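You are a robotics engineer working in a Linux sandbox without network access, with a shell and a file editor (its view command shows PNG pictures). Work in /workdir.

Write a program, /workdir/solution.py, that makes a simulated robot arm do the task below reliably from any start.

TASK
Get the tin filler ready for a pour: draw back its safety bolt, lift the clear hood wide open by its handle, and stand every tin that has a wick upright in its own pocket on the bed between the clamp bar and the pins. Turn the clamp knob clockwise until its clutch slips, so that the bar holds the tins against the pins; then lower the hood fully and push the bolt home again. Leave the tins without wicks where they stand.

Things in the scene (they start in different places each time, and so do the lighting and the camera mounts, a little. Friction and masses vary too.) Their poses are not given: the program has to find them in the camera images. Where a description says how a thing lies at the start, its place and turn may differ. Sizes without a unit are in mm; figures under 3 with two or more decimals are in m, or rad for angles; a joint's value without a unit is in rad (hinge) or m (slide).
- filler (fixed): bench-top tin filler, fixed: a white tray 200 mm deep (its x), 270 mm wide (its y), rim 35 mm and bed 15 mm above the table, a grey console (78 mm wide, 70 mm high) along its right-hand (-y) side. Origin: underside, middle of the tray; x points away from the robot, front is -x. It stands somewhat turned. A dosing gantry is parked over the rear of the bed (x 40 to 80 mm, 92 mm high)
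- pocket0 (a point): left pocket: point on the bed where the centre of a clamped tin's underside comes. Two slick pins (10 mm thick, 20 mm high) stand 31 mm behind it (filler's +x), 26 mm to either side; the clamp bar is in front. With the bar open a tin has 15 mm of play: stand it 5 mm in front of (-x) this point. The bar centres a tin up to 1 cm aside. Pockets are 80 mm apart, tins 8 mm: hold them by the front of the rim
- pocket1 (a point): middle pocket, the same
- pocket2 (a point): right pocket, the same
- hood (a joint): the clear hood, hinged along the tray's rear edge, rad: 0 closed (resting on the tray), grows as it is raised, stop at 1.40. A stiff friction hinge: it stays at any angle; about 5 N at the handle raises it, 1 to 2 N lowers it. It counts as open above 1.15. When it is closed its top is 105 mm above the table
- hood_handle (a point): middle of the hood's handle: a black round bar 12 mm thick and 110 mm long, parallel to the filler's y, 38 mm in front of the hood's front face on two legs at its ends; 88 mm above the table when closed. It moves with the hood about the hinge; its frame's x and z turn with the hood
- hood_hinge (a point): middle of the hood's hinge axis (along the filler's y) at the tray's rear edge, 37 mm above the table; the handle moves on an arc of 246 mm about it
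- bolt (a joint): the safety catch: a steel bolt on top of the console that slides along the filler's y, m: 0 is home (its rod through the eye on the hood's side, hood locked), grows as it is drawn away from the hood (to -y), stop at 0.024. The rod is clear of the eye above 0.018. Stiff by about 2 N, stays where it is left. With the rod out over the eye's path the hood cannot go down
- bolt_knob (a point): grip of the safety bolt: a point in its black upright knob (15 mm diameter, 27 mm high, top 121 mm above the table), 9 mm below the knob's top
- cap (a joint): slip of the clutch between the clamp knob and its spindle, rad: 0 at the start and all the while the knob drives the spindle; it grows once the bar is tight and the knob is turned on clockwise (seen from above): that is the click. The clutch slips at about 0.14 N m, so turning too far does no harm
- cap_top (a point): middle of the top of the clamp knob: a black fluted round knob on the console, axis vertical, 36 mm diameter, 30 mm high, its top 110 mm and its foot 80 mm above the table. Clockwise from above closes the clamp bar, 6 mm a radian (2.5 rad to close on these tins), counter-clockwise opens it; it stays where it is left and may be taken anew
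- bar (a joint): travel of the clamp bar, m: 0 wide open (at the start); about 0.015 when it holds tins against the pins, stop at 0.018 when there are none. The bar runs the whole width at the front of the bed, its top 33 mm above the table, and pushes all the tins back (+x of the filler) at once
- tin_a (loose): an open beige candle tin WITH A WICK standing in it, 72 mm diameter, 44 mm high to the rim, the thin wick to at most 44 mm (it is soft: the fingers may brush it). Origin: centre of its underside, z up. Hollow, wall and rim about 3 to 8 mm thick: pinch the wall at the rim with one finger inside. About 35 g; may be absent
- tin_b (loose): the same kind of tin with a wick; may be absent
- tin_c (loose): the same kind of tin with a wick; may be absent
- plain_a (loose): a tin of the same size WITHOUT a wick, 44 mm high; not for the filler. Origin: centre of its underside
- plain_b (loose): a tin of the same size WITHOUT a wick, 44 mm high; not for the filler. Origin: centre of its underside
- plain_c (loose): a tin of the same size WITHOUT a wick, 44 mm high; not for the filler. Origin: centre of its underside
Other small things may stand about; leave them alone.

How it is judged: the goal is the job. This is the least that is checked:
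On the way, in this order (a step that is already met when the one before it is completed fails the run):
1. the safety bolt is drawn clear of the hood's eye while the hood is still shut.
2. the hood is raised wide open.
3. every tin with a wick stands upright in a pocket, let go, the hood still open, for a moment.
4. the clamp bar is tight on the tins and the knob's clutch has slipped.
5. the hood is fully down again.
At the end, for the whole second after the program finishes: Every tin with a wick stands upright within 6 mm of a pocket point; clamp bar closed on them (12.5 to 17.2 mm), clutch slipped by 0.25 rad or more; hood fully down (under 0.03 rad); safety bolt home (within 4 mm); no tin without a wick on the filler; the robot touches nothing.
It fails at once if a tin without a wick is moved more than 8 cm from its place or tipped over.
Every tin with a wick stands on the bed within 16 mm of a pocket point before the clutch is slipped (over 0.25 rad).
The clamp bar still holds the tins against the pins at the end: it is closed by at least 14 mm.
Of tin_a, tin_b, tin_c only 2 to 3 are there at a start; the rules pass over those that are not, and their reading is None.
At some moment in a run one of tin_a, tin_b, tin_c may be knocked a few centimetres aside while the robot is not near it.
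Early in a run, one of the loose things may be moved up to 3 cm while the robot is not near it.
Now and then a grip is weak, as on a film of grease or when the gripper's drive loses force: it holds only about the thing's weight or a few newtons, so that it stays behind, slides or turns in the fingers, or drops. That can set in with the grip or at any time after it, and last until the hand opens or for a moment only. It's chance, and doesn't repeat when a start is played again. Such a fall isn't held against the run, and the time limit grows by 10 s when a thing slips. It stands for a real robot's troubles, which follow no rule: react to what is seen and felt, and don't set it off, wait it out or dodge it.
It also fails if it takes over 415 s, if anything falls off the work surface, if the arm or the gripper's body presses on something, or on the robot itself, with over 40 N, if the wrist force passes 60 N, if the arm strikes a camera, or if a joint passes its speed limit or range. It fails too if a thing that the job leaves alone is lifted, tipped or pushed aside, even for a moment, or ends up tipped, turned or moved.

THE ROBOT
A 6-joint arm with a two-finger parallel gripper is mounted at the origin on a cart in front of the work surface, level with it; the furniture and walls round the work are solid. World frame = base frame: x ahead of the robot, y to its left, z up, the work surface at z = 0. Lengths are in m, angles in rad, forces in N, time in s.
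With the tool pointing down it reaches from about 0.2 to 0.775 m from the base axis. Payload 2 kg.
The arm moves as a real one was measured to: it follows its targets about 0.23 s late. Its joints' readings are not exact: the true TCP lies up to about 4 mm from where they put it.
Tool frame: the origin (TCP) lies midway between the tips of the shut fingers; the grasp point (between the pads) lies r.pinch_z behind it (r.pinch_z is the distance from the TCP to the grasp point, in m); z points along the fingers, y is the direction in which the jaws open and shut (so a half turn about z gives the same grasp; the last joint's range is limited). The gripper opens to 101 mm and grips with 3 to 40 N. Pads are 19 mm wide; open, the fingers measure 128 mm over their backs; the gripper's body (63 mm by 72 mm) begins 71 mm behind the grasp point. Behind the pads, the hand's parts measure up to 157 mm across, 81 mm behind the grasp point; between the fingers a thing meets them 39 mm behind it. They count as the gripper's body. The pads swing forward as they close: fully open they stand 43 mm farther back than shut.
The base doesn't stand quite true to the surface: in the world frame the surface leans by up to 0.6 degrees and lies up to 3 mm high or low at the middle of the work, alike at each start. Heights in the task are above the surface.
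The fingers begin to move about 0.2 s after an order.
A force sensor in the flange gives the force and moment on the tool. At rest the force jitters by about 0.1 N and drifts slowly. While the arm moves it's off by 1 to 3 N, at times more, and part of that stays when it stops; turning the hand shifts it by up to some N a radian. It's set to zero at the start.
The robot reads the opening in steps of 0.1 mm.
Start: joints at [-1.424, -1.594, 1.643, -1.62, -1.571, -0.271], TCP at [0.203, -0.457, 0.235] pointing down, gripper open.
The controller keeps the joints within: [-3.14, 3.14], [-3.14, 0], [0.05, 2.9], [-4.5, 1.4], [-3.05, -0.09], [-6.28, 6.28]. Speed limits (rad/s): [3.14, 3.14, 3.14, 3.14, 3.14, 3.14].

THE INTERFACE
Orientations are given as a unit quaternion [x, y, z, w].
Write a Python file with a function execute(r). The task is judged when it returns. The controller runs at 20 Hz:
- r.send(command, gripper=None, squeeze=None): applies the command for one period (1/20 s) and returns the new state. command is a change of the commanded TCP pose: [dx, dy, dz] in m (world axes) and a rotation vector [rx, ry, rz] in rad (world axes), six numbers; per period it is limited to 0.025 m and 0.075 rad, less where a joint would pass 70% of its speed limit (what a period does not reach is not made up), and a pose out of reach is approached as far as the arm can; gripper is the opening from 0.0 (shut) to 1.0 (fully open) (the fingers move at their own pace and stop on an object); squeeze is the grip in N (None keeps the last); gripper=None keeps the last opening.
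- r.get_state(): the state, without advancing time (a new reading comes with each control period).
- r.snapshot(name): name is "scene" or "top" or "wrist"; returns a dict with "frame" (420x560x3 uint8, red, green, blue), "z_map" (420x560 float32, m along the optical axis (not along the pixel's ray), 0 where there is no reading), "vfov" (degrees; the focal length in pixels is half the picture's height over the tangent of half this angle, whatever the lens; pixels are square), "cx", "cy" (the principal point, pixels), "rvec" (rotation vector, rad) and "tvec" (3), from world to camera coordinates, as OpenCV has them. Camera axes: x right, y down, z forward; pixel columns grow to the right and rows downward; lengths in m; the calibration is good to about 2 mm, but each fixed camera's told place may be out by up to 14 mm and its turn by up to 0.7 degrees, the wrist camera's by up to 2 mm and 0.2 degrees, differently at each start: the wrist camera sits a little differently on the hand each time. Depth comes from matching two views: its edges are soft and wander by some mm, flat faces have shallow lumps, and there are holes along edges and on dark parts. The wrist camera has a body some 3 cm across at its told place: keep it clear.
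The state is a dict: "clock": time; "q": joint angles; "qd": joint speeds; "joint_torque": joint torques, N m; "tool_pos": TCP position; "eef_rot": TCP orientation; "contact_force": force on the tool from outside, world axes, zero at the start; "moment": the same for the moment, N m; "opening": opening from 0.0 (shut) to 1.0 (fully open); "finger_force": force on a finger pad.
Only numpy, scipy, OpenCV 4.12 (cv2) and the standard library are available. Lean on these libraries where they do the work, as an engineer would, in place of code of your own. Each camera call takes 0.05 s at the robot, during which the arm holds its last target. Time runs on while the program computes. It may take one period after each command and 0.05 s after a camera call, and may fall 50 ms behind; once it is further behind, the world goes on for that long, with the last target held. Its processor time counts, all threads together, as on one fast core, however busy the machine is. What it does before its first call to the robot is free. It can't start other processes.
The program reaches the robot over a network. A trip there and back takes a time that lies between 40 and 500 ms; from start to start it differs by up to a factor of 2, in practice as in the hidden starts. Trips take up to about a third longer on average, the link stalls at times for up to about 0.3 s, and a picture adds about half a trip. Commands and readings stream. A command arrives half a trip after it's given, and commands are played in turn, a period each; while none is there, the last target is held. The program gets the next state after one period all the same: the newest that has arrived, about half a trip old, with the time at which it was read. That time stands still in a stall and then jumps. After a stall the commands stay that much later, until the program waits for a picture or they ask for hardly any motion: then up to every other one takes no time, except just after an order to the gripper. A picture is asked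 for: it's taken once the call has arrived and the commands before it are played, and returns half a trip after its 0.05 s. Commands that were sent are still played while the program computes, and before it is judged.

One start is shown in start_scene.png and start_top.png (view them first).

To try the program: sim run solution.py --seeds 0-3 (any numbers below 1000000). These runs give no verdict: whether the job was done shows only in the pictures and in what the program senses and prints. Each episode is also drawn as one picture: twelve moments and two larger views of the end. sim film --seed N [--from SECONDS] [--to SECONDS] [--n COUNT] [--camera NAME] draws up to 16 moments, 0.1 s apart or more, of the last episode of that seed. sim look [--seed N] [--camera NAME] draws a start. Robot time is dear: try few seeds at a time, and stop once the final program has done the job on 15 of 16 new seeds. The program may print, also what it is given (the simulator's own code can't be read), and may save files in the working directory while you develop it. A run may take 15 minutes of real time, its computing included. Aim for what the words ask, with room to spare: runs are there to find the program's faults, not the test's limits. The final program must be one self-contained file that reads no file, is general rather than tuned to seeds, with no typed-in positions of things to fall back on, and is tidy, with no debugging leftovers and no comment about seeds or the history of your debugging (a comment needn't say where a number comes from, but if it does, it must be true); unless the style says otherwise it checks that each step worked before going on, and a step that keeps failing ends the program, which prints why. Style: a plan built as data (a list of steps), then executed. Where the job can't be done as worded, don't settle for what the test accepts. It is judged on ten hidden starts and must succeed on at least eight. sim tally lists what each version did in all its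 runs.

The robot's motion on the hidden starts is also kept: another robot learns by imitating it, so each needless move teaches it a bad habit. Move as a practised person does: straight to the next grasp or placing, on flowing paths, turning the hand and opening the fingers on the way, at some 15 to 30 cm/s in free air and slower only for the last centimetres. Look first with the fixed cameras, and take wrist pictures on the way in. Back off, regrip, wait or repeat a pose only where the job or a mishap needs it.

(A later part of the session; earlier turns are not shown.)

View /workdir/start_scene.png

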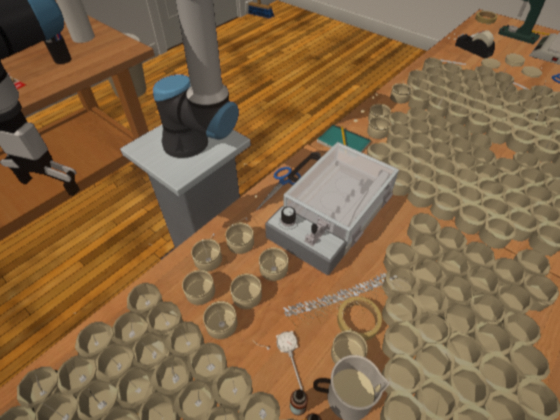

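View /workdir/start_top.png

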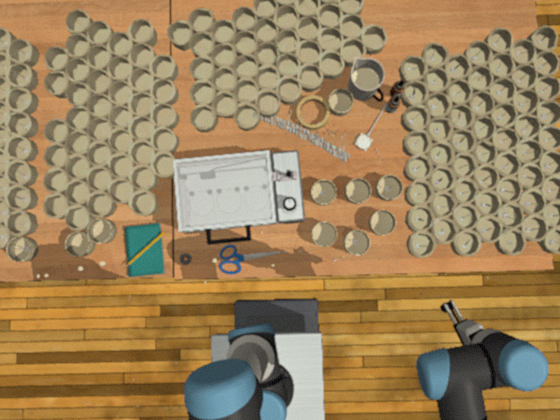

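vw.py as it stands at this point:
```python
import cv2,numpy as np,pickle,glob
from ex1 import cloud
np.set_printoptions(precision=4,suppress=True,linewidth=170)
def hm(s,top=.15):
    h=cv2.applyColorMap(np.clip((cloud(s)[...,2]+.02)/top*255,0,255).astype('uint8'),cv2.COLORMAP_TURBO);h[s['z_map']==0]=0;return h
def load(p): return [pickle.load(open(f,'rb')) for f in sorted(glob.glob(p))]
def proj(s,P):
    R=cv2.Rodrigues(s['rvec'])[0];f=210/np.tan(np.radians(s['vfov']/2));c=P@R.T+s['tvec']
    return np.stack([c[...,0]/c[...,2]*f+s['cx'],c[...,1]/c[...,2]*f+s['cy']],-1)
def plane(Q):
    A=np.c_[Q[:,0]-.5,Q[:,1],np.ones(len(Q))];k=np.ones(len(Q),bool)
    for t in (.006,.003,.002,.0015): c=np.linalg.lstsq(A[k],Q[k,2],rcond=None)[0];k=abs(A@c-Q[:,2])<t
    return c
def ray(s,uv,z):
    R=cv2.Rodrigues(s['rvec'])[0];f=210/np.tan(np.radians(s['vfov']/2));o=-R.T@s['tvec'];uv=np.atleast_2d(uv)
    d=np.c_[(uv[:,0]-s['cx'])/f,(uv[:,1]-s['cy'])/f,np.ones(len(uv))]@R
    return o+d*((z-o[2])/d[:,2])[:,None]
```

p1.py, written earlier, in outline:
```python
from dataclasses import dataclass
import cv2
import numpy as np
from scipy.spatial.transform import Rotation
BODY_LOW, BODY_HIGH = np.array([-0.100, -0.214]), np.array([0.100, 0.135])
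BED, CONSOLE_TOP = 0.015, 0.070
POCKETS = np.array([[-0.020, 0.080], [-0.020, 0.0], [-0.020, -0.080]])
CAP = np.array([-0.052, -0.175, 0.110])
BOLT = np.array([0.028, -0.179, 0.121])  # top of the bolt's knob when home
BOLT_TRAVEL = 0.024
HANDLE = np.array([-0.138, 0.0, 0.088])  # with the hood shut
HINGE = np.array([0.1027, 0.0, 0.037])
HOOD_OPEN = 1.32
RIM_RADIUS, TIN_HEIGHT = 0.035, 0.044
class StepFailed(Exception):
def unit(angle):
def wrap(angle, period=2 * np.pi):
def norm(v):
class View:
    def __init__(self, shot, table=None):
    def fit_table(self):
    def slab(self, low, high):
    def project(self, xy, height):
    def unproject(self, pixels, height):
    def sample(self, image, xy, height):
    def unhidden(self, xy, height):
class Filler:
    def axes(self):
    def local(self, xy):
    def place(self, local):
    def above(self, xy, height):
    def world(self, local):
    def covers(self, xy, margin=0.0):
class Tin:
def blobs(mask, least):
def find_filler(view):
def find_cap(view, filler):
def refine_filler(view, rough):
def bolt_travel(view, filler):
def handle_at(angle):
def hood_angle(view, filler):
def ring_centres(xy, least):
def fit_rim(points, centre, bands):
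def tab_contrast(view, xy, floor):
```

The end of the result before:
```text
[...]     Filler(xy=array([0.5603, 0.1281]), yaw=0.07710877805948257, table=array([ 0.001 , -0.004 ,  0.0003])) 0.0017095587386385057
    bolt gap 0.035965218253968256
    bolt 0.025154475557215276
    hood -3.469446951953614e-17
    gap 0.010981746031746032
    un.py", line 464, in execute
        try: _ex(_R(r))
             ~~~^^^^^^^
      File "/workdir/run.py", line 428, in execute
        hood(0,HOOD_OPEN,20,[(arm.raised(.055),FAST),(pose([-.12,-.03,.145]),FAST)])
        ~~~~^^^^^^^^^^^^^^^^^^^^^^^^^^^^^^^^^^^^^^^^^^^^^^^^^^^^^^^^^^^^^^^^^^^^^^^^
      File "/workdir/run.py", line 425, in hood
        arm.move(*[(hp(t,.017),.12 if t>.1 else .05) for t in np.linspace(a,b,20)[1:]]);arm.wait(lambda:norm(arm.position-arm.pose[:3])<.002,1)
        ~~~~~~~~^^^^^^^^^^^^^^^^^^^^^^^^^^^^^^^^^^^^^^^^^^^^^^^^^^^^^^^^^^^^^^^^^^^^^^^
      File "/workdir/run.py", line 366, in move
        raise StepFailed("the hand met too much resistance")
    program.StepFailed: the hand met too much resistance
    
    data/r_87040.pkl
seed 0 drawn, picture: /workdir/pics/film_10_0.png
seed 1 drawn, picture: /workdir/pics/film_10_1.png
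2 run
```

```bash
cd /workdir; cat > lg.py <<'E'
from vw import *
import sys
from scipy.spatial.transform import Rotation as Ro
d=pickle.load(open(f'data/r_{sys.argv[1]}.pkl','rb'));M=d['marks']+[('end',len(d['log']),0)]
if len(sys.argv)==2: print(list(enumerate(M)))
else:
  for k in sys.argv[3:]:
    k=int(k);print(M[k])
    for c,s in d['log'][M[k][1]:M[k+1][1]:int(sys.argv[2])]:
        print('%.2f'%s['clock'],(c*1e3).round(1),(s['tool_pos']*1e3).round(1),s['contact_force'].round(1),'mz %.3f yaw %.2f gap %.1f ff %.1f'%(s['moment'][2],Ro.from_quat(s['eef_rot']).as_euler('ZYX')[0],s['opening']*101,s['finger_force']))
E
cat > sh.py <<'E'
from vw import *
import sys
d=pickle.load(open(f'data/r_{sys.argv[1]}.pkl','rb'));ims=[]
for i,s in enumerate(d['shots']):
    if len(sys.argv)>2 and str(i) not in sys.argv[2:]: continue
    im=s['frame'][...,::-1].copy();cv2.putText(im,str(i),(5,25),0,.9,(0,0,255),2);ims.append(im)
    if len(sys.argv)>2: ims.append(hm(s,.2))
n=4
while len(ims)%n: ims.append(ims[0]*0)
im=np.vstack([np.hstack(ims[i:i+n]) for i in range(0,len(ims),n)]);cv2.imwrite('a.png',cv2.resize(im,None,fx=.75,fy=.75,interpolation=3))
E
python3 lg.py 86570; python3 lg.py 87040 2 3; python3 lg.py 86570 3 3 9 11 13; python3 sh.py 86570
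```

View /workdir/a.png

```text
[(0, ('bolt', 45, 3)), (1, ('slide', 65, 3)), (2, ('hood', 96, 4)), (3, ('swing', 158, 5)), (4, ('tin', 240, 6)), (5, ('carry', 318, 7)), (6, ('tin', 409, 9)), (7, ('carry', 484, 10)), (8, ('cap', 565, 12)), (9, ('turn', 626, 16)), (10, ('hood', 719, 18)), (11, ('swing', 782, 19)), (12, ('bolt', 878, 20)), (13, ('slide', 940, 20)), (14, ('end', 981, 0))]
('swing', 160, 5)
9.70 [428.8 117.9  73.2] [428.6 117.9  72.9] [-17.8  -1.3  19.1] mz -0.012 yaw -1.49 gap 11.0 ff 19.5
9.82 [429.8 118.   77.7] [428.6 117.9  72.9] [-20.2  -1.5  21.4] mz -0.004 yaw -1.49 gap 11.0 ff 19.8
9.90 [430.8 118.1  82.4] [428.6 117.9  72.9] [-20.7  -1.7  22. ] mz -0.012 yaw -1.49 gap 11.0 ff 19.9
10.00 [432.5 118.2  89. ] [428.6 117.9  72.9] [-20.1  -1.4  20.9] mz -0.018 yaw -1.49 gap 11.0 ff 19.8
10.14 [435.2 118.4  98.7] [428.5 117.9  73.7] [-1.2 -1.5 -4.7] mz -0.088 yaw -1.49 gap 11.0 ff 17.6
10.24 [438.8 118.7 109.4] [429.1 118.   76.5] [-3.3 -0.9 -4.4] mz -0.060 yaw -1.49 gap 11.0 ff 17.7
10.34 [442.9 119.  120. ] [430.  118.   80.7] [-4.1 -1.4 -5. ] mz -0.043 yaw -1.49 gap 11.0 ff 17.7
10.43 [447.5 119.3 130.3] [431.2 118.2  85.7] [-7.2 -0.8 -4.4] mz -0.027 yaw -1.49 gap 11.0 ff 17.9
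10.53 [452.5 119.7 140.4] [433.5 118.4  94.2] [-12.2  -1.3  -4.2] mz 0.017 yaw -1.49 gap 11.0 ff 18.3
10.62 [458.  120.2 150.2] [436.1 118.6 102.7] [-15.6  -1.3  -2.6] mz 0.044 yaw -1.49 gap 11.0 ff 18.6
10.74 [464.  120.6 159.8] [440.2 119.  114.3] [-22.3  -0.5   1.6] mz 0.073 yaw -1.49 gap 11.0 ff 19.1
10.82 [470.4 121.1 169.1] [443.3 119.3 121.9] [-26.5   0.5   3.6] mz 0.085 yaw -1.49 gap 11.0 ff 19.3
10.94 [477.3 121.7 178. ] [449.  119.8 134.7] [-28.8   0.7   9. ] mz 0.118 yaw -1.49 gap 11.0 ff 19.8
11.02 [484.5 122.2 186.7] [452.9 120.1 142.2] [-31.6  -0.7  10.1] mz 0.121 yaw -1.49 gap 11.0 ff 20.0
('swing', 158, 5)
9.40 [431.4 108.9  74. ] [432.1 108.9  74.5] [-6.1 -1.7 20.4] mz -0.182 yaw -1.70 gap 10.7 ff 22.4
9.56 [432.9 108.8  80.9] [432.2 108.9  74.5] [-7.5 -1.4 21.9] mz -0.197 yaw -1.70 gap 10.7 ff 22.6
9.71 [435.1 108.5  89.8] [432.1 108.9  74.7] [ 0.  -1.8  9.6] mz -0.109 yaw -1.70 gap 10.7 ff 21.0
9.83 [439.6 107.9 105. ] [432.2 108.8  76.5] [11.5 -1.3 -6.2] mz 0.091 yaw -1.70 gap 10.7 ff 18.9
10.00 [445.5 107.1 120.9] [433.7 108.7  83.1] [ 9.2 -0.3 -7.6] mz 0.093 yaw -1.70 gap 10.7 ff 18.9
10.17 [452.5 106.2 136.3] [436.8 108.3  95. ] [ 2.7  0.9 -6.5] mz 0.067 yaw -1.70 gap 10.7 ff 19.2
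10.31 [460.5 105.2 151.2] [440.9 107.9 108.2] [-3.8 -0.6 -3.8] mz 0.038 yaw -1.70 gap 10.7 ff 19.6
10.46 [469.6 104.  165.5] [446.6 107.2 123.3] [-9.2  1.3 -1.3] mz 0.035 yaw -1.70 gap 10.7 ff 20.0
10.61 [479.7 102.7 179.1] [453.6 106.4 138.4] [-14.    0.4   2.5] mz 0.021 yaw -1.70 gap 10.7 ff 20.3
10.72 [490.6 101.3 191.9] [459.8 105.6 150. ] [-16.8   1.4   5.9] mz 0.027 yaw -1.70 gap 10.7 ff 20.7
10.89 [502.5  99.8 203.9] [469.8 104.4 166.1] [-20.6   2.   10. ] mz 0.028 yaw -1.70 gap 10.7 ff 21.1
11.05 [515.2  98.1 215.1] [480.5 103.1 180.7] [-22.1   3.6  14.3] mz 0.027 yaw -1.70 gap 10.8 ff 21.4
11.22 [528.6  96.4 225.3] [492.9 101.6 195.2] [-25.4   4.7  16.8] mz 0.023 yaw -1.70 gap 10.8 ff 21.7
11.37 [542.7  94.6 234.5] [505.1 100.1 207.5] [-24.2   3.5  21.3] mz 0.035 yaw -1.70 gap 10.8 ff 21.8
11.51 [557.4  92.7 242.7] [517.4  98.6 218.2] [-22.7   4.3  21.9] mz 0.020 yaw -1.70 gap 10.8 ff 21.8
11.67 [572.7  90.7 249.8] [532.1  96.7 229. ] [-17.5   3.5  21.7] mz 0.042 yaw -1.70 gap 10.8 ff 21.4
11.80 [588.4  88.7 255.8] [544.5  95.2 236.8] [-13.5   4.7  18. ] mz 0.025 yaw -1.70 gap 10.7 ff 21.0
11.97 [604.5  86.6 260.6] [560.9  93.1 245.4] [-9.   4.5 13. ] mz -0.005 yaw -1.70 gap 10.7 ff 20.6
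12.08 [620.9  84.5 264.3] [572.9  91.6 250.7] [-6.4  5.2 10.7] mz -0.022 yaw -1.70 gap 10.7 ff 20.4
12.27 [637.5  82.4 266.8] [592.2  89.2 257.7] [-4.8  5.8  6.5] mz -0.074 yaw -1.70 gap 10.7 ff 20.0
12.41 [650.5  80.7 268. ] [607.6  87.2 262.1] [-4.9  6.1  7.3] mz -0.164 yaw -1.70 gap 10.7 ff 20.1
12.56 [651.4  80.6 268. ] [624.2  85.1 265.7] [-3.   6.7  8.8] mz -0.238 yaw -1.70 gap 10.7 ff 20.0
12.71 [651.4  80.6 268. ] [639.5  83.1 267.7] [-1.6  4.5  6.9] mz -0.246 yaw -1.70 gap 10.7 ff 19.9
12.86 [651.4  80.6 268. ] [647.5  82.1 268.2] [-1.5  5.3  6.3] mz -0.271 yaw -1.70 gap 10.7 ff 20.0
13.02 [651.4  80.6 268. ] [650.1  81.7 268.5] [-0.7  4.9  6.2] mz -0.293 yaw -1.70 gap 10.7 ff 19.9
13.15 [651.4  80.6 268. ] [650.7  81.6 268.5] [-0.9  5.1  6.1] mz -0.292 yaw -1.70 gap 10.7 ff 19.9
13.28 [651.4  80.6 268. ] [650.9  81.6 268.6] [-1.3  5.2  5.6] mz -0.280 yaw -1.70 gap 10.7 ff 19.9
13.47 [651.4  80.6 268. ] [651.3  80.8 268.3] [ 1.8 -0.9 -0.4] mz 0.013 yaw -1.70 gap 18.0 ff 0.0
('turn', 626, 16)
36.81 [488.3 -74.8  87.3] [488.9 -75.   88.1] [ 0.4  0.5 12.5] mz -0.011 yaw -1.70 gap 35.3 ff 19.0
36.92 [488.3 -74.8  87.3] [488.9 -75.   88.1] [-0.   0.8 13.5] mz -0.002 yaw -1.70 gap 35.3 ff 19.1
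37.10 [488.3 -74.8  87.3] [488.9 -75.   88.1] [ 0.3  0.2 14.2] mz 0.031 yaw -1.71 gap 35.3 ff 19.1
37.27 [488.3 -74.8  87.3] [488.9 -75.   88.1] [ 0.8  0.  13.8] mz 0.038 yaw -1.77 gap 35.3 ff 19.1
37.42 [488.3 -74.8  87.3] [488.9 -75.   88.1] [ 2.  -0.2 12.9] mz 0.036 yaw -1.86 gap 35.3 ff 19.1
37.55 [488.3 -74.8  87.3] [489.  -75.   88.1] [ 2.5 -1.9 11.4] mz 0.039 yaw -1.98 gap 35.3 ff 19.0
37.69 [488.3 -74.8  87.3] [489.1 -75.   88.1] [ 3.5 -2.2 12. ] mz 0.045 yaw -2.13 gap 35.3 ff 19.0
37.84 [488.3 -74.8  87.3] [489.1 -75.1  88.2] [ 4.  -3.1 11.9] mz 0.043 yaw -2.31 gap 35.3 ff 18.9
37.98 [488.3 -74.8  87.3] [489.2 -75.1  88.2] [ 6.1 -4.7 10.9] mz 0.051 yaw -2.46 gap 35.3 ff 18.8
38.17 [488.3 -74.8  87.3] [489.2 -75.2  88.2] [ 5.  -5.7 11.2] mz 0.063 yaw -2.69 gap 35.3 ff 18.8
38.33 [488.3 -74.8  87.3] [489.2 -75.3  88.2] [ 7.  -7.3 10.4] mz 0.080 yaw -2.88 gap 35.3 ff 18.7
38.46 [488.3 -74.8  87.3] [489.2 -75.4  88.2] [ 5.9 -9.1  9.9] mz 0.080 yaw -3.04 gap 35.3 ff 18.7
38.61 [488.3 -74.8  87.3] [489.2 -75.4  88.2] [ 4.1 -9.8  8.7] mz 0.092 yaw 3.07 gap 35.3 ff 18.7
38.76 [488.3 -74.8  87.3] [489.2 -75.5  88.2] [  5.4 -11.6   9.4] mz 0.104 yaw 2.89 gap 35.3 ff 18.7
38.81 [488.3 -74.8  87.3] [489.2 -75.5  88.2] [  4.1 -11.5   9. ] mz 0.107 yaw 2.83 gap 35.3 ff 18.7
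39.07 [488.3 -74.8  87.3] [489.1 -75.6  88.2] [  1.7 -12.4   9.6] mz 0.109 yaw 2.53 gap 35.3 ff 18.7
39.20 [488.3 -74.8  87.3] [489.1 -75.7  88.2] [ -0.  -13.1   8.6] mz 0.122 yaw 2.41 gap 35.3 ff 18.7
39.37 [488.3 -74.8  87.3] [489.1 -75.7  88.2] [ -1.1 -13.9  10.2] mz 0.135 yaw 2.23 gap 35.3 ff 18.8
39.52 [488.3 -74.8  87.3] [489.  -75.7  88.2] [ -2.9 -14.   10. ] mz 0.124 yaw 2.06 gap 35.3 ff 18.8
39.67 [488.3 -74.8  87.3] [488.9 -75.8  88.2] [ -3.1 -14.   11.5] mz 0.130 yaw 1.87 gap 35.3 ff 18.9
39.81 [488.3 -74.8  87.3] [488.9 -75.8  88.1] [ -6.6 -15.2  10.6] mz 0.176 yaw 1.71 gap 35.3 ff 18.9
39.95 [488.3 -74.8  87.3] [488.9 -75.8  88.1] [ -6.1 -13.2  11.3] mz 0.240 yaw 1.56 gap 35.3 ff 18.9
40.12 [488.3 -74.8  87.3] [488.8 -75.8  88.1] [ -7.6 -12.6  11.6] mz 0.236 yaw 1.41 gap 35.3 ff 19.0
40.27 [488.3 -74.8  87.3] [488.8 -75.8  88.1] [ -8.5 -12.1  12.5] mz 0.221 yaw 1.33 gap 35.3 ff 19.0
40.39 [488.3 -74.8  87.3] [488.8 -75.8  88.1] [ -8.5 -12.2  12.3] mz 0.245 yaw 1.30 gap 35.3 ff 19.0
40.53 [488.3 -74.8  87.3] [488.8 -75.8  88.1] [ -7.9 -12.2  12.5] mz 0.231 yaw 1.29 gap 35.3 ff 19.0
40.69 [488.3 -74.8  87.3] [488.8 -75.8  88.1] [ -8.1 -12.1  12.7] mz 0.225 yaw 1.29 gap 35.3 ff 19.0
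40.86 [488.3 -74.8  87.3] [488.7 -75.5  88. ] [-5.2 -8.1  0.4] mz 0.078 yaw 1.28 gap 37.3 ff 0.0
41.33 [488.3 -74.8  91.3] [488.3 -74.8  87.2] [-5.1 -7.8  0.8] mz 0.096 yaw 1.28 gap 56.0 ff 0.0
41.48 [488.3 -74.8 112.3] [488.3 -74.8  87.4] [-5.  -7.3  0.1] mz 0.096 yaw 1.28 gap 56.0 ff 0.0
41.63 [488.3 -74.8 133.2] [488.2 -74.8  89.8] [-5.2 -7.9 -0.9] mz 0.088 yaw 1.28 gap 56.0 ff 0.0
('swing', 782, 19)
45.56 [651.4  80.6 268. ] [652.3  80.5 268.9] [-6.5 -8.9  7.9] mz 0.142 yaw 1.44 gap 11.3 ff 11.7
45.74 [638.4  82.2 266.9] [652.3  80.5 268.9] [-6.6 -8.8  8.6] mz 0.138 yaw 1.44 gap 11.3 ff 11.8
45.89 [621.8  84.4 264.5] [652.2  80.5 268.8] [-3.3 -9.   9.4] mz 0.123 yaw 1.44 gap 11.3 ff 11.9
46.04 [605.4  86.5 260.8] [647.6  81.  268.5] [ 0.1 -9.4  9.9] mz 0.119 yaw 1.44 gap 11.3 ff 12.0
46.20 [589.2  88.6 256.1] [634.7  82.7 267.3] [ -0.5 -10.3   7.8] mz 0.133 yaw 1.44 gap 11.3 ff 11.8
46.33 [573.5  90.6 250.1] [621.1  84.4 265. ] [ -1.6 -10.1   4.4] mz 0.140 yaw 1.44 gap 11.3 ff 11.7
46.48 [558.2  92.6 243.1] [606.   86.3 261.6] [-0.9 -9.   3.9] mz 0.138 yaw 1.44 gap 11.3 ff 11.7
46.62 [543.4  94.5 234.9] [590.8  88.2 257. ] [ -1.2 -11.4   4.5] mz 0.134 yaw 1.44 gap 11.3 ff 11.7
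46.78 [529.3  96.3 225.7] [573.3  90.4 250.2] [ -2.7 -10.    3.5] mz 0.116 yaw 1.44 gap 11.3 ff 11.7
46.94 [515.8  98.1 215.6] [557.2  92.4 242.5] [ -2.2 -10.6   1.9] mz 0.099 yaw 1.44 gap 11.3 ff 11.7
47.08 [503.1  99.7 204.5] [544.1  94.1 235.1] [ -2.7 -12.5   3.7] mz 0.066 yaw 1.44 gap 11.3 ff 11.6
47.24 [491.2 101.2 192.5] [528.4  96.  224.8] [ -2.1 -12.5   0.9] mz 0.019 yaw 1.44 gap 11.3 ff 11.7
47.39 [480.2 102.7 179.7] [515.   97.7 214.5] [ -3.2 -11.9   3.1] mz -0.020 yaw 1.44 gap 11.3 ff 11.8
47.54 [470.1 104.  166.1] [502.4  99.3 203.2] [ -2.9 -13.    1.4] mz -0.093 yaw 1.44 gap 11.3 ff 11.9
47.67 [460.9 105.1 151.8] [492.5 100.6 193.1] [ -3.  -13.5   1. ] mz -0.120 yaw 1.44 gap 11.3 ff 11.8
47.83 [452.8 106.2 137. ] [480.9 102.  179.6] [ -1.8 -12.8   2.1] mz -0.195 yaw 1.44 gap 11.3 ff 11.9
47.98 [445.8 107.1 121.6] [470.3 103.3 165.2] [ -2.3 -13.5   1.8] mz -0.263 yaw 1.44 gap 11.3 ff 12.0
48.12 [440.  107.8 106.3] [461.8 104.4 151.6] [ -3.3 -14.3   0.7] mz -0.346 yaw 1.44 gap 11.3 ff 12.0
48.27 [437.  108.2  96.8] [453.8 105.4 136.7] [ -4.7 -15.4   1.7] mz -0.439 yaw 1.44 gap 11.3 ff 12.1
48.45 [435.1 108.5  90. ] [445.7 106.4 118.8] [ -3.9 -14.4   1. ] mz -0.545 yaw 1.44 gap 11.3 ff 12.2
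48.59 [433.4 108.7  83.1] [441.  107.  106.5] [ -3.2 -16.4   1. ] mz -0.609 yaw 1.44 gap 11.3 ff 11.9
48.75 [431.9 108.9  76.2] [437.8 107.4  96.8] [ -0.8 -16.   -0.2] mz -0.657 yaw 1.44 gap 11.3 ff 11.8
48.89 [430.8 109.   70.7] [435.7 107.6  89.7] [ -0.6 -16.1  -0.2] mz -0.700 yaw 1.44 gap 11.3 ff 11.7
49.04 [430.8 109.   70.7] [433.9 107.8  82.6] [ -0.6 -16.9   1. ] mz -0.753 yaw 1.44 gap 11.3 ff 11.7
49.19 [430.8 109.   70.7] [432.4 108.   76. ] [ -0.9 -15.6  -0.3] mz -0.789 yaw 1.44 gap 11.3 ff 11.6
49.35 [430.8 109.   70.7] [432.3 108.1  73.6] [-13.6 -14.8  22.6] mz -0.878 yaw 1.44 gap 11.4 ff 13.4
49.49 [430.8 109.   70.7] [432.4 108.2  73.1] [-11.8 -15.   24. ] mz -0.812 yaw 1.44 gap 11.4 ff 13.6
49.65 [430.8 109.   70.7] [432.5 108.2  72.9] [-12.1 -14.3  24.7] mz -0.801 yaw 1.44 gap 11.4 ff 13.7
49.76 [430.8 109.   70.7] [432.5 108.2  72.9] [-12.6 -14.7  25.6] mz -0.809 yaw 1.44 gap 11.4 ff 13.6
49.93 [430.8 109.   70.7] [432.5 108.2  72.9] [-12.9 -14.7  25.9] mz -0.814 yaw 1.44 gap 11.4 ff 13.6
50.07 [430.8 109.   70.7] [432.5 108.2  72.9] [-12.9 -14.5  25.8] mz -0.820 yaw 1.44 gap 11.4 ff 13.6
50.23 [430.8 109.   70.7] [432.5 108.2  72.9] [-12.9 -14.9  26. ] mz -0.820 yaw 1.44 gap 11.4 ff 13.6
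('slide', 940, 20)
53.78 [ 564.2 -111.8  102.7] [ 564.6 -113.   103.5] [-3.5 -8.2  6.4] mz 0.094 yaw 1.44 gap 14.0 ff 11.0
53.96 [ 565.1 -105.1  102.7] [ 564.6 -113.   103.4] [-4.4 -8.2  7.4] mz 0.110 yaw 1.44 gap 14.0 ff 11.1
54.11 [566.  -98.1 102.7] [ 564.7 -112.6  103.5] [ -4.2 -11.4   7. ] mz 0.097 yaw 1.44 gap 14.0 ff 11.1
54.25 [566.9 -91.1 102.6] [ 565.1 -109.4  103.4] [ -4.5 -10.9   7.7] mz 0.101 yaw 1.44 gap 14.0 ff 11.1
54.41 [567.3 -88.1 102.6] [ 565.9 -103.1  103.4] [ -4.2 -10.7   7.7] mz 0.092 yaw 1.44 gap 14.0 ff 11.1
54.55 [567.3 -88.1 102.6] [566.7 -96.8 103.4] [ -4.8 -11.5   6.7] mz 0.113 yaw 1.44 gap 14.0 ff 11.1
54.69 [567.3 -88.1 102.6] [567.4 -91.7 103.3] [ -4.8 -10.5   7.1] mz 0.108 yaw 1.44 gap 14.0 ff 11.1
54.83 [567.3 -88.1 102.6] [567.6 -89.6 103.3] [ -4.7 -12.2   7.1] mz 0.095 yaw 1.44 gap 14.0 ff 11.1
54.97 [567.3 -88.1 102.6] [567.7 -89.4 103.4] [ -5.3 -15.1   6.4] mz 0.116 yaw 1.44 gap 14.0 ff 11.0
55.13 [567.3 -88.1 102.6] [567.7 -89.4 103.4] [ -5.4 -16.3   6.3] mz 0.105 yaw 1.44 gap 14.0 ff 11.0
55.62 [567.3 -88.1 104.3] [567.3 -88.1 102.6] [-4.3 -8.5  0.2] mz 0.112 yaw 1.44 gap 36.0 ff 0.0
55.77 [567.3 -88.1 118.5] [567.3 -88.1 102.6] [-4.6 -8.6 -0.3] mz 0.096 yaw 1.44 gap 36.0 ff 0.0
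55.92 [567.3 -88.1 146.7] [567.3 -88.  103.6] [-4.2 -8.6 -0.3] mz 0.100 yaw 1.44 gap 36.0 ff 0.0
56.08 [567.3 -88.1 160.9] [567.2 -88.  110.5] [-3.8 -8.8  0.1] mz 0.095 yaw 1.44 gap 36.0 ff 0.0
```

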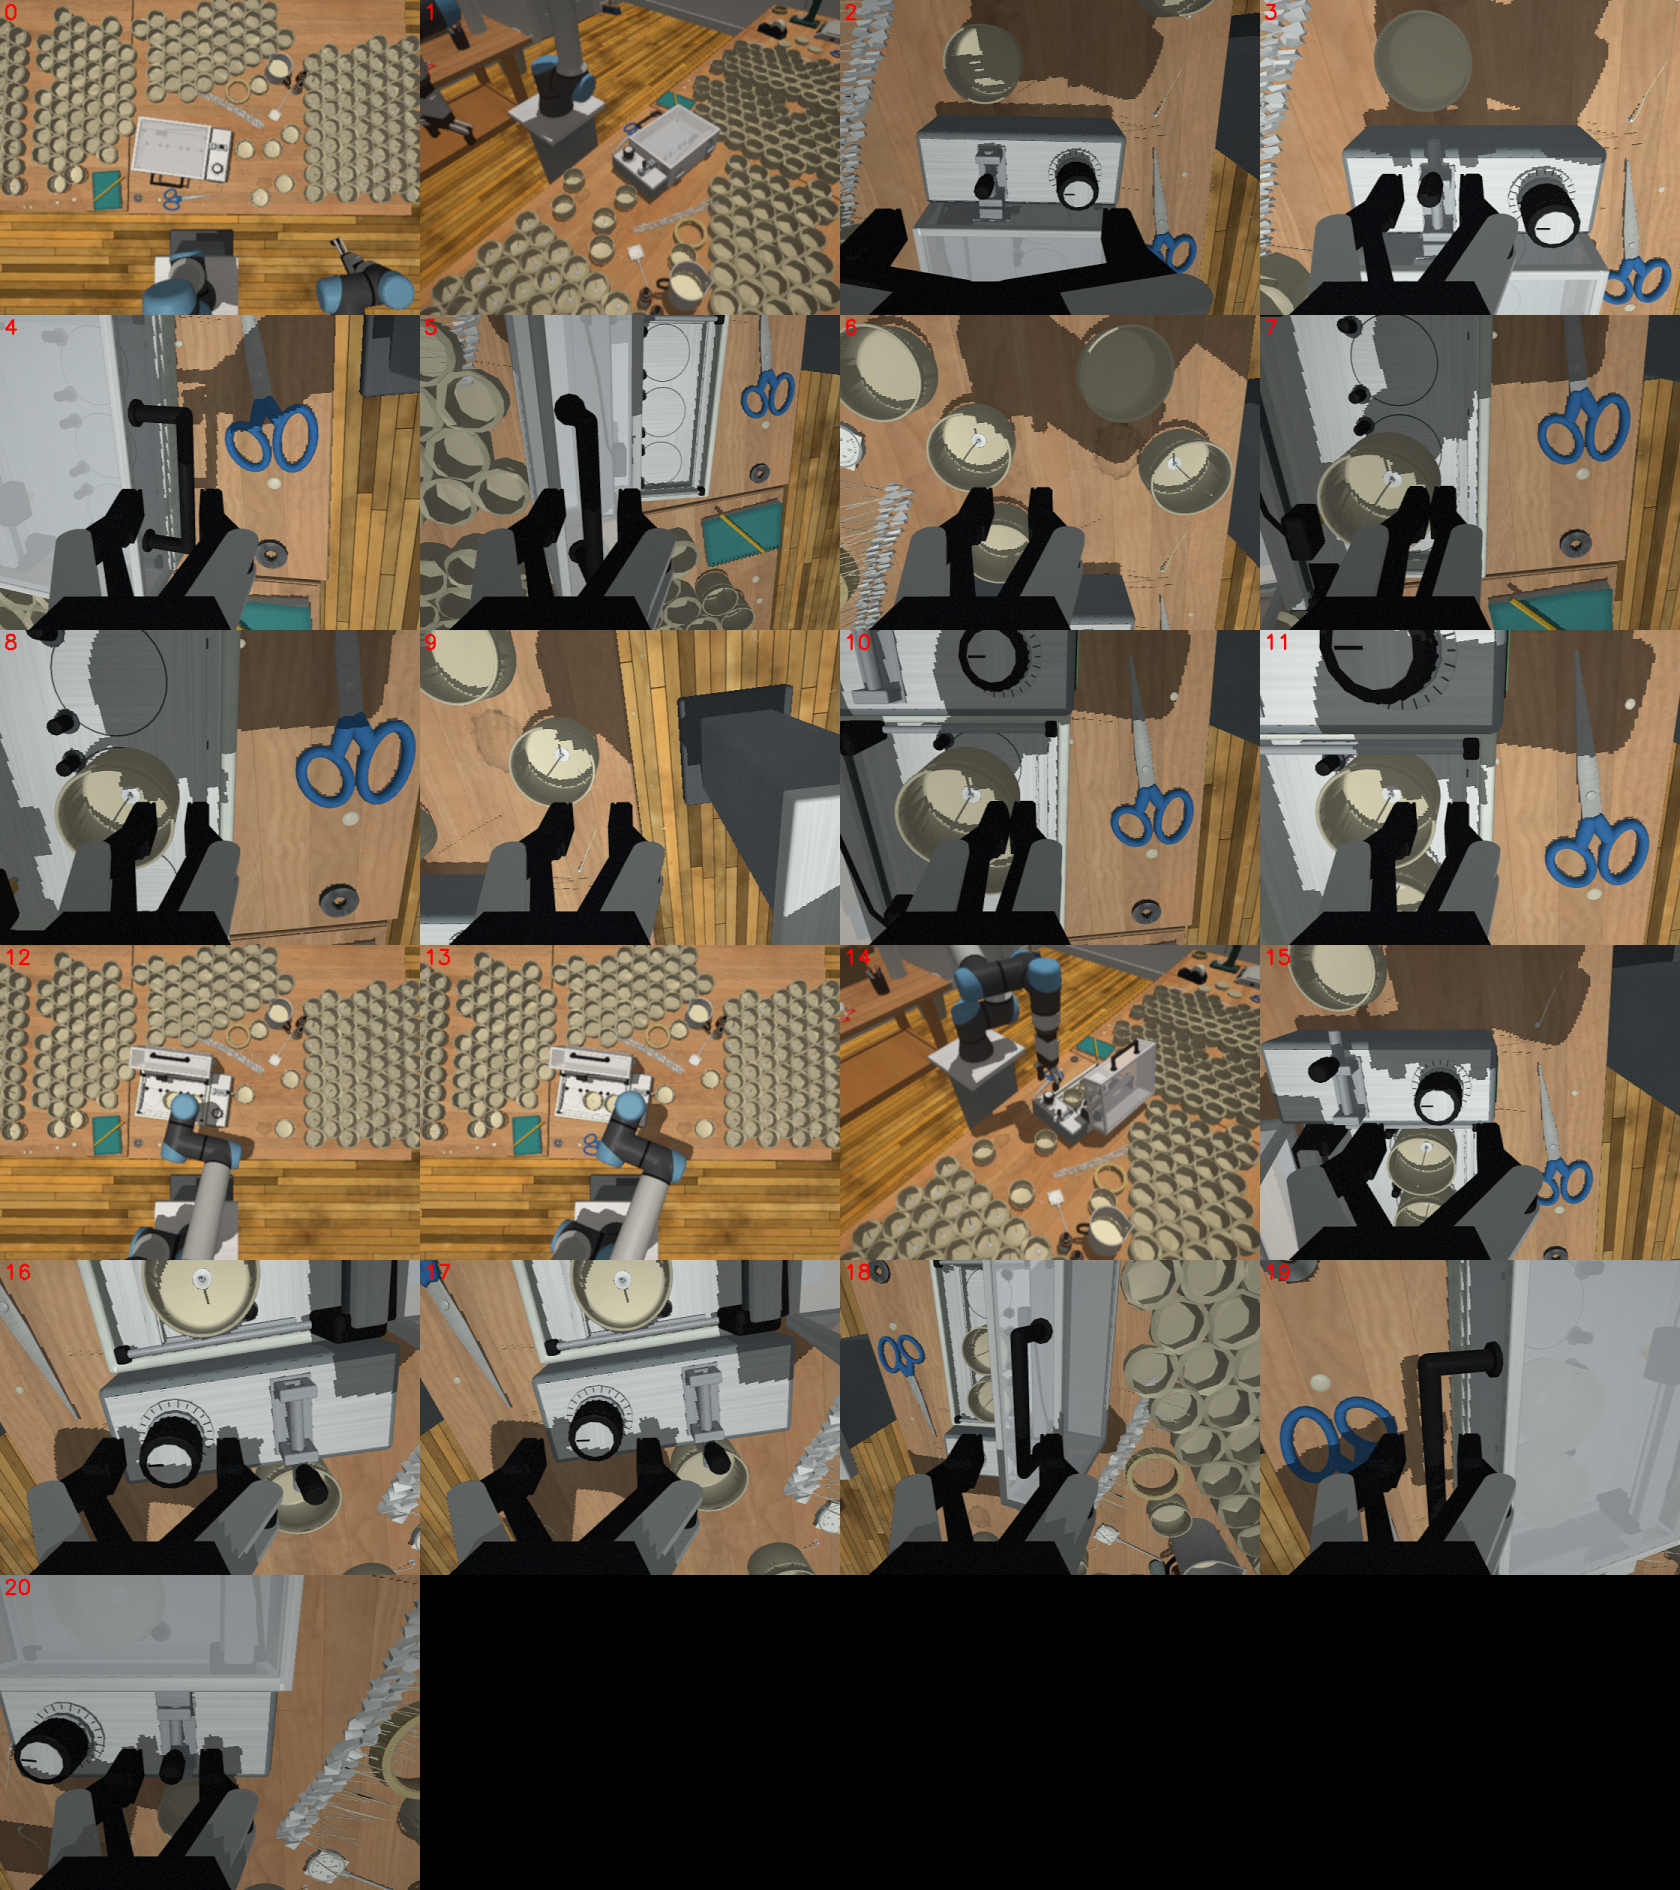

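```bash
cd /workdir; cat > t3.py <<'E'
from vw import *
from p1 import *
d=pickle.load(open('data/r_86570.pkl','rb'));S=d['shots']
w=View(S[2]);f=refine_filler(w,find_filler(View(S[0])))
ims=[]
for i in (5,7,8,11,15,16,17,18):
    w=View(S[i],f.table);p=w.slab(-.01,.13);L=np.c_[f.local(p),p[:,2]]
    im=np.zeros((600,400,3),'uint8');o=np.argsort(L[:,2]);L=L[o]
    u=((L[:,0]+.12)*2000).astype(int);v=((L[:,1]+.15)*2000).astype(int);k=(u>=0)&(u<399)&(v>=0)&(v<599)
    c=cv2.applyColorMap(np.clip(L[k,2]/.07*255,0,255).astype('uint8')[None],cv2.COLORMAP_TURBO)[0]
    for a in (0,1):
      for b in (0,1): im[v[k]+a,u[k]+b]=c
    for pk in POCKETS:
        cv2.circle(im,(int((pk[0]+.12)*2000),int((pk[1]+.15)*2000)),72,(255,255,255))
        for s in(-1,1):cv2.circle(im,(int((pk[0]+.151)*2000),int((pk[1]+.15+s*.026)*2000)),10,(255,255,255))
    im[::3,98]=255;im[::3,128]=255
    ims.append(im)
    if i in(8,16):
        c=find_tins(w,BED)[0].xy;print(f.local(c));r=norm(p[:,:2]-c)
        for h in np.arange(.014,.064,.003):
            k=(abs(p[:,2]-h)<.0015)&(r<.04)
            if k.sum():print(round(h,3),k.sum(),np.percentile(r[k],[10,50,90]))
cv2.imwrite('a.png',np.vstack([np.hstack(ims[:4]),np.hstack(ims[4:])]))
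E
python3 t3.py; python3 lg.py 86570 4 5
```

View /workdir/a.png

```text
[-0.027   0.0003]
0.014 2331 [0.0184 0.037  0.0394]
0.017 4633 [0.008  0.0229 0.0348]
0.02 776 [0.0097 0.0348 0.0357]
0.023 683 [0.0175 0.035  0.0357]
0.026 722 [0.0198 0.035  0.0357]
0.029 683 [0.0263 0.0351 0.0357]
0.032 642 [0.0332 0.0351 0.0357]
0.035 637 [0.0334 0.0351 0.0357]
0.038 680 [0.0323 0.0351 0.0357]
0.041 679 [0.0334 0.0352 0.0357]
0.044 694 [0.0322 0.0351 0.0357]
0.047 897 [0.0318 0.0346 0.0354]
0.05 766 [0.026  0.034  0.0351]
0.053 969 [0.0234 0.0337 0.0354]
0.056 1616 [0.0326 0.0343 0.0354]
0.059 339 [0.02   0.0338 0.0352]
0.062 158 [0.0152 0.023  0.0253]
[-0.0172 -0.0812]
0.014 2094 [0.0106 0.022  0.0312]
0.017 7340 [0.0093 0.0233 0.0331]
0.02 381 [0.0046 0.0346 0.0354]
0.023 239 [0.0343 0.0348 0.0355]
0.026 208 [0.0344 0.0349 0.0356]
0.029 186 [0.0344 0.0349 0.0357]
0.032 201 [0.0344 0.0349 0.0358]
0.035 177 [0.0343 0.0348 0.0391]
0.038 197 [0.0342 0.0348 0.0395]
0.041 204 [0.034  0.0348 0.0396]
0.044 229 [0.034  0.0349 0.0391]
0.047 234 [0.0337 0.0345 0.0379]
0.05 294 [0.0336 0.0344 0.0373]
0.053 395 [0.0334 0.0342 0.0365]
0.056 986 [0.0337 0.0345 0.0356]
0.059 145 [0.0338 0.0344 0.0351]
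0.062 1 [0.0014 0.0014 0.0014]
('carry', 318, 7)
18.04 [ 534.  -284.6   33.5] [ 534.3 -284.9   32.3] [0.9 0.1 8.8] mz 0.009 yaw -1.70 gap 3.6 ff 17.3
18.25 [ 534.  -284.6   55.8] [ 534.4 -284.9   32.3] [ 0.8 -0.1  9.2] mz 0.004 yaw -1.70 gap 3.6 ff 17.3
18.38 [ 534.  -284.6  106.6] [ 534.  -284.6   33. ] [ 2.5 -0.7 -0. ] mz -0.004 yaw -1.70 gap 3.6 ff 16.4
18.62 [ 530.7 -273.9  157. ] [ 534.  -284.6   54.4] [ 1.9  0.2 -0.7] mz -0.000 yaw -1.70 gap 3.6 ff 16.5
18.83 [ 517.8 -231.4  176.1] [ 534.5 -284.8   97.4] [ 2.1  1.2 -0.8] mz 0.005 yaw -1.70 gap 3.6 ff 16.5
19.04 [ 501.6 -178.6  175.8] [ 531.3 -273.7  145.2] [ 1.6 -2.8  0.2] mz -0.007 yaw -1.70 gap 3.6 ff 16.5
19.23 [ 487.2 -125.4  175.4] [ 520.9 -239.   168.8] [ 0.6 -1.2  0.7] mz -0.006 yaw -1.70 gap 3.6 ff 16.5
19.45 [482.8 -70.5 174.5] [ 504.9 -185.4  175.2] [ 1.2 -0.2 -0. ] mz 0.003 yaw -1.70 gap 3.6 ff 16.5
19.65 [488.3 -15.7 173.1] [ 491.6 -132.5  175.6] [ 2.3 -0.2 -0.1] mz -0.006 yaw -1.70 gap 3.6 ff 16.5
19.82 [495.7  38.9 171.6] [486.4 -85.1 174.9] [ 1.2 -2.  -1.2] mz -0.010 yaw -1.70 gap 3.6 ff 16.5
20.05 [502.   86.3 163.8] [489.6 -24.  173.3] [ 1.8 -2.8 -2.1] mz -0.006 yaw -1.70 gap 3.6 ff 16.5
20.26 [503.8  99.6 124.8] [496.3  32.4 171.6] [ 2.8 -1.6  0.5] mz 0.003 yaw -1.70 gap 3.6 ff 16.5
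20.45 [503.8  99.6  93.8] [501.7  75.  161.8] [1.6 0.4 0.3] mz -0.003 yaw -1.70 gap 3.6 ff 16.5
20.97 [503.8  99.6  86.3] [503.8  99.3  94.4] [ 2.9 -1.6 -1. ] mz 0.005 yaw -1.70 gap 3.6 ff 16.5
21.17 [503.8  99.6  74.7] [503.8  99.5  90.4] [ 2.7 -1.1  0.3] mz -0.007 yaw -1.70 gap 3.6 ff 16.5
21.38 [503.8  99.6  63. ] [503.8  99.6  84.4] [ 2.  -0.9  0.6] mz -0.001 yaw -1.70 gap 3.6 ff 16.5
21.58 [503.8  99.6  51.4] [503.8  99.6  74.6] [ 1.9 -0.6 -0.4] mz 0.004 yaw -1.70 gap 3.6 ff 16.5
21.77 [503.8  99.6  44.9] [503.8  99.6  64.1] [ 2.7 -0.3 -0.1] mz 0.001 yaw -1.70 gap 3.6 ff 16.5
21.98 [503.8  99.6  44.9] [503.8  99.6  52.8] [ 1.9 -1.   0.3] mz 0.005 yaw -1.70 gap 3.6 ff 16.5
22.15 [503.8  99.6  44.9] [503.7  99.6  47. ] [ 2.2 -0.8 -0.7] mz -0.000 yaw -1.70 gap 3.6 ff 16.5
22.38 [503.8  99.6  44.9] [504.2  99.6  45.8] [ 0.2 -0.8 10.8] mz -0.002 yaw -1.70 gap 3.6 ff 17.8
22.57 [503.8  99.6  44.9] [504.4  99.6  45.7] [-0.  -0.9 12.7] mz -0.006 yaw -1.70 gap 3.6 ff 18.0
22.76 [503.8  99.6  44.9] [504.4  99.6  45.7] [-0.8 -0.6 13.2] mz 0.003 yaw -1.70 gap 3.6 ff 18.1
```

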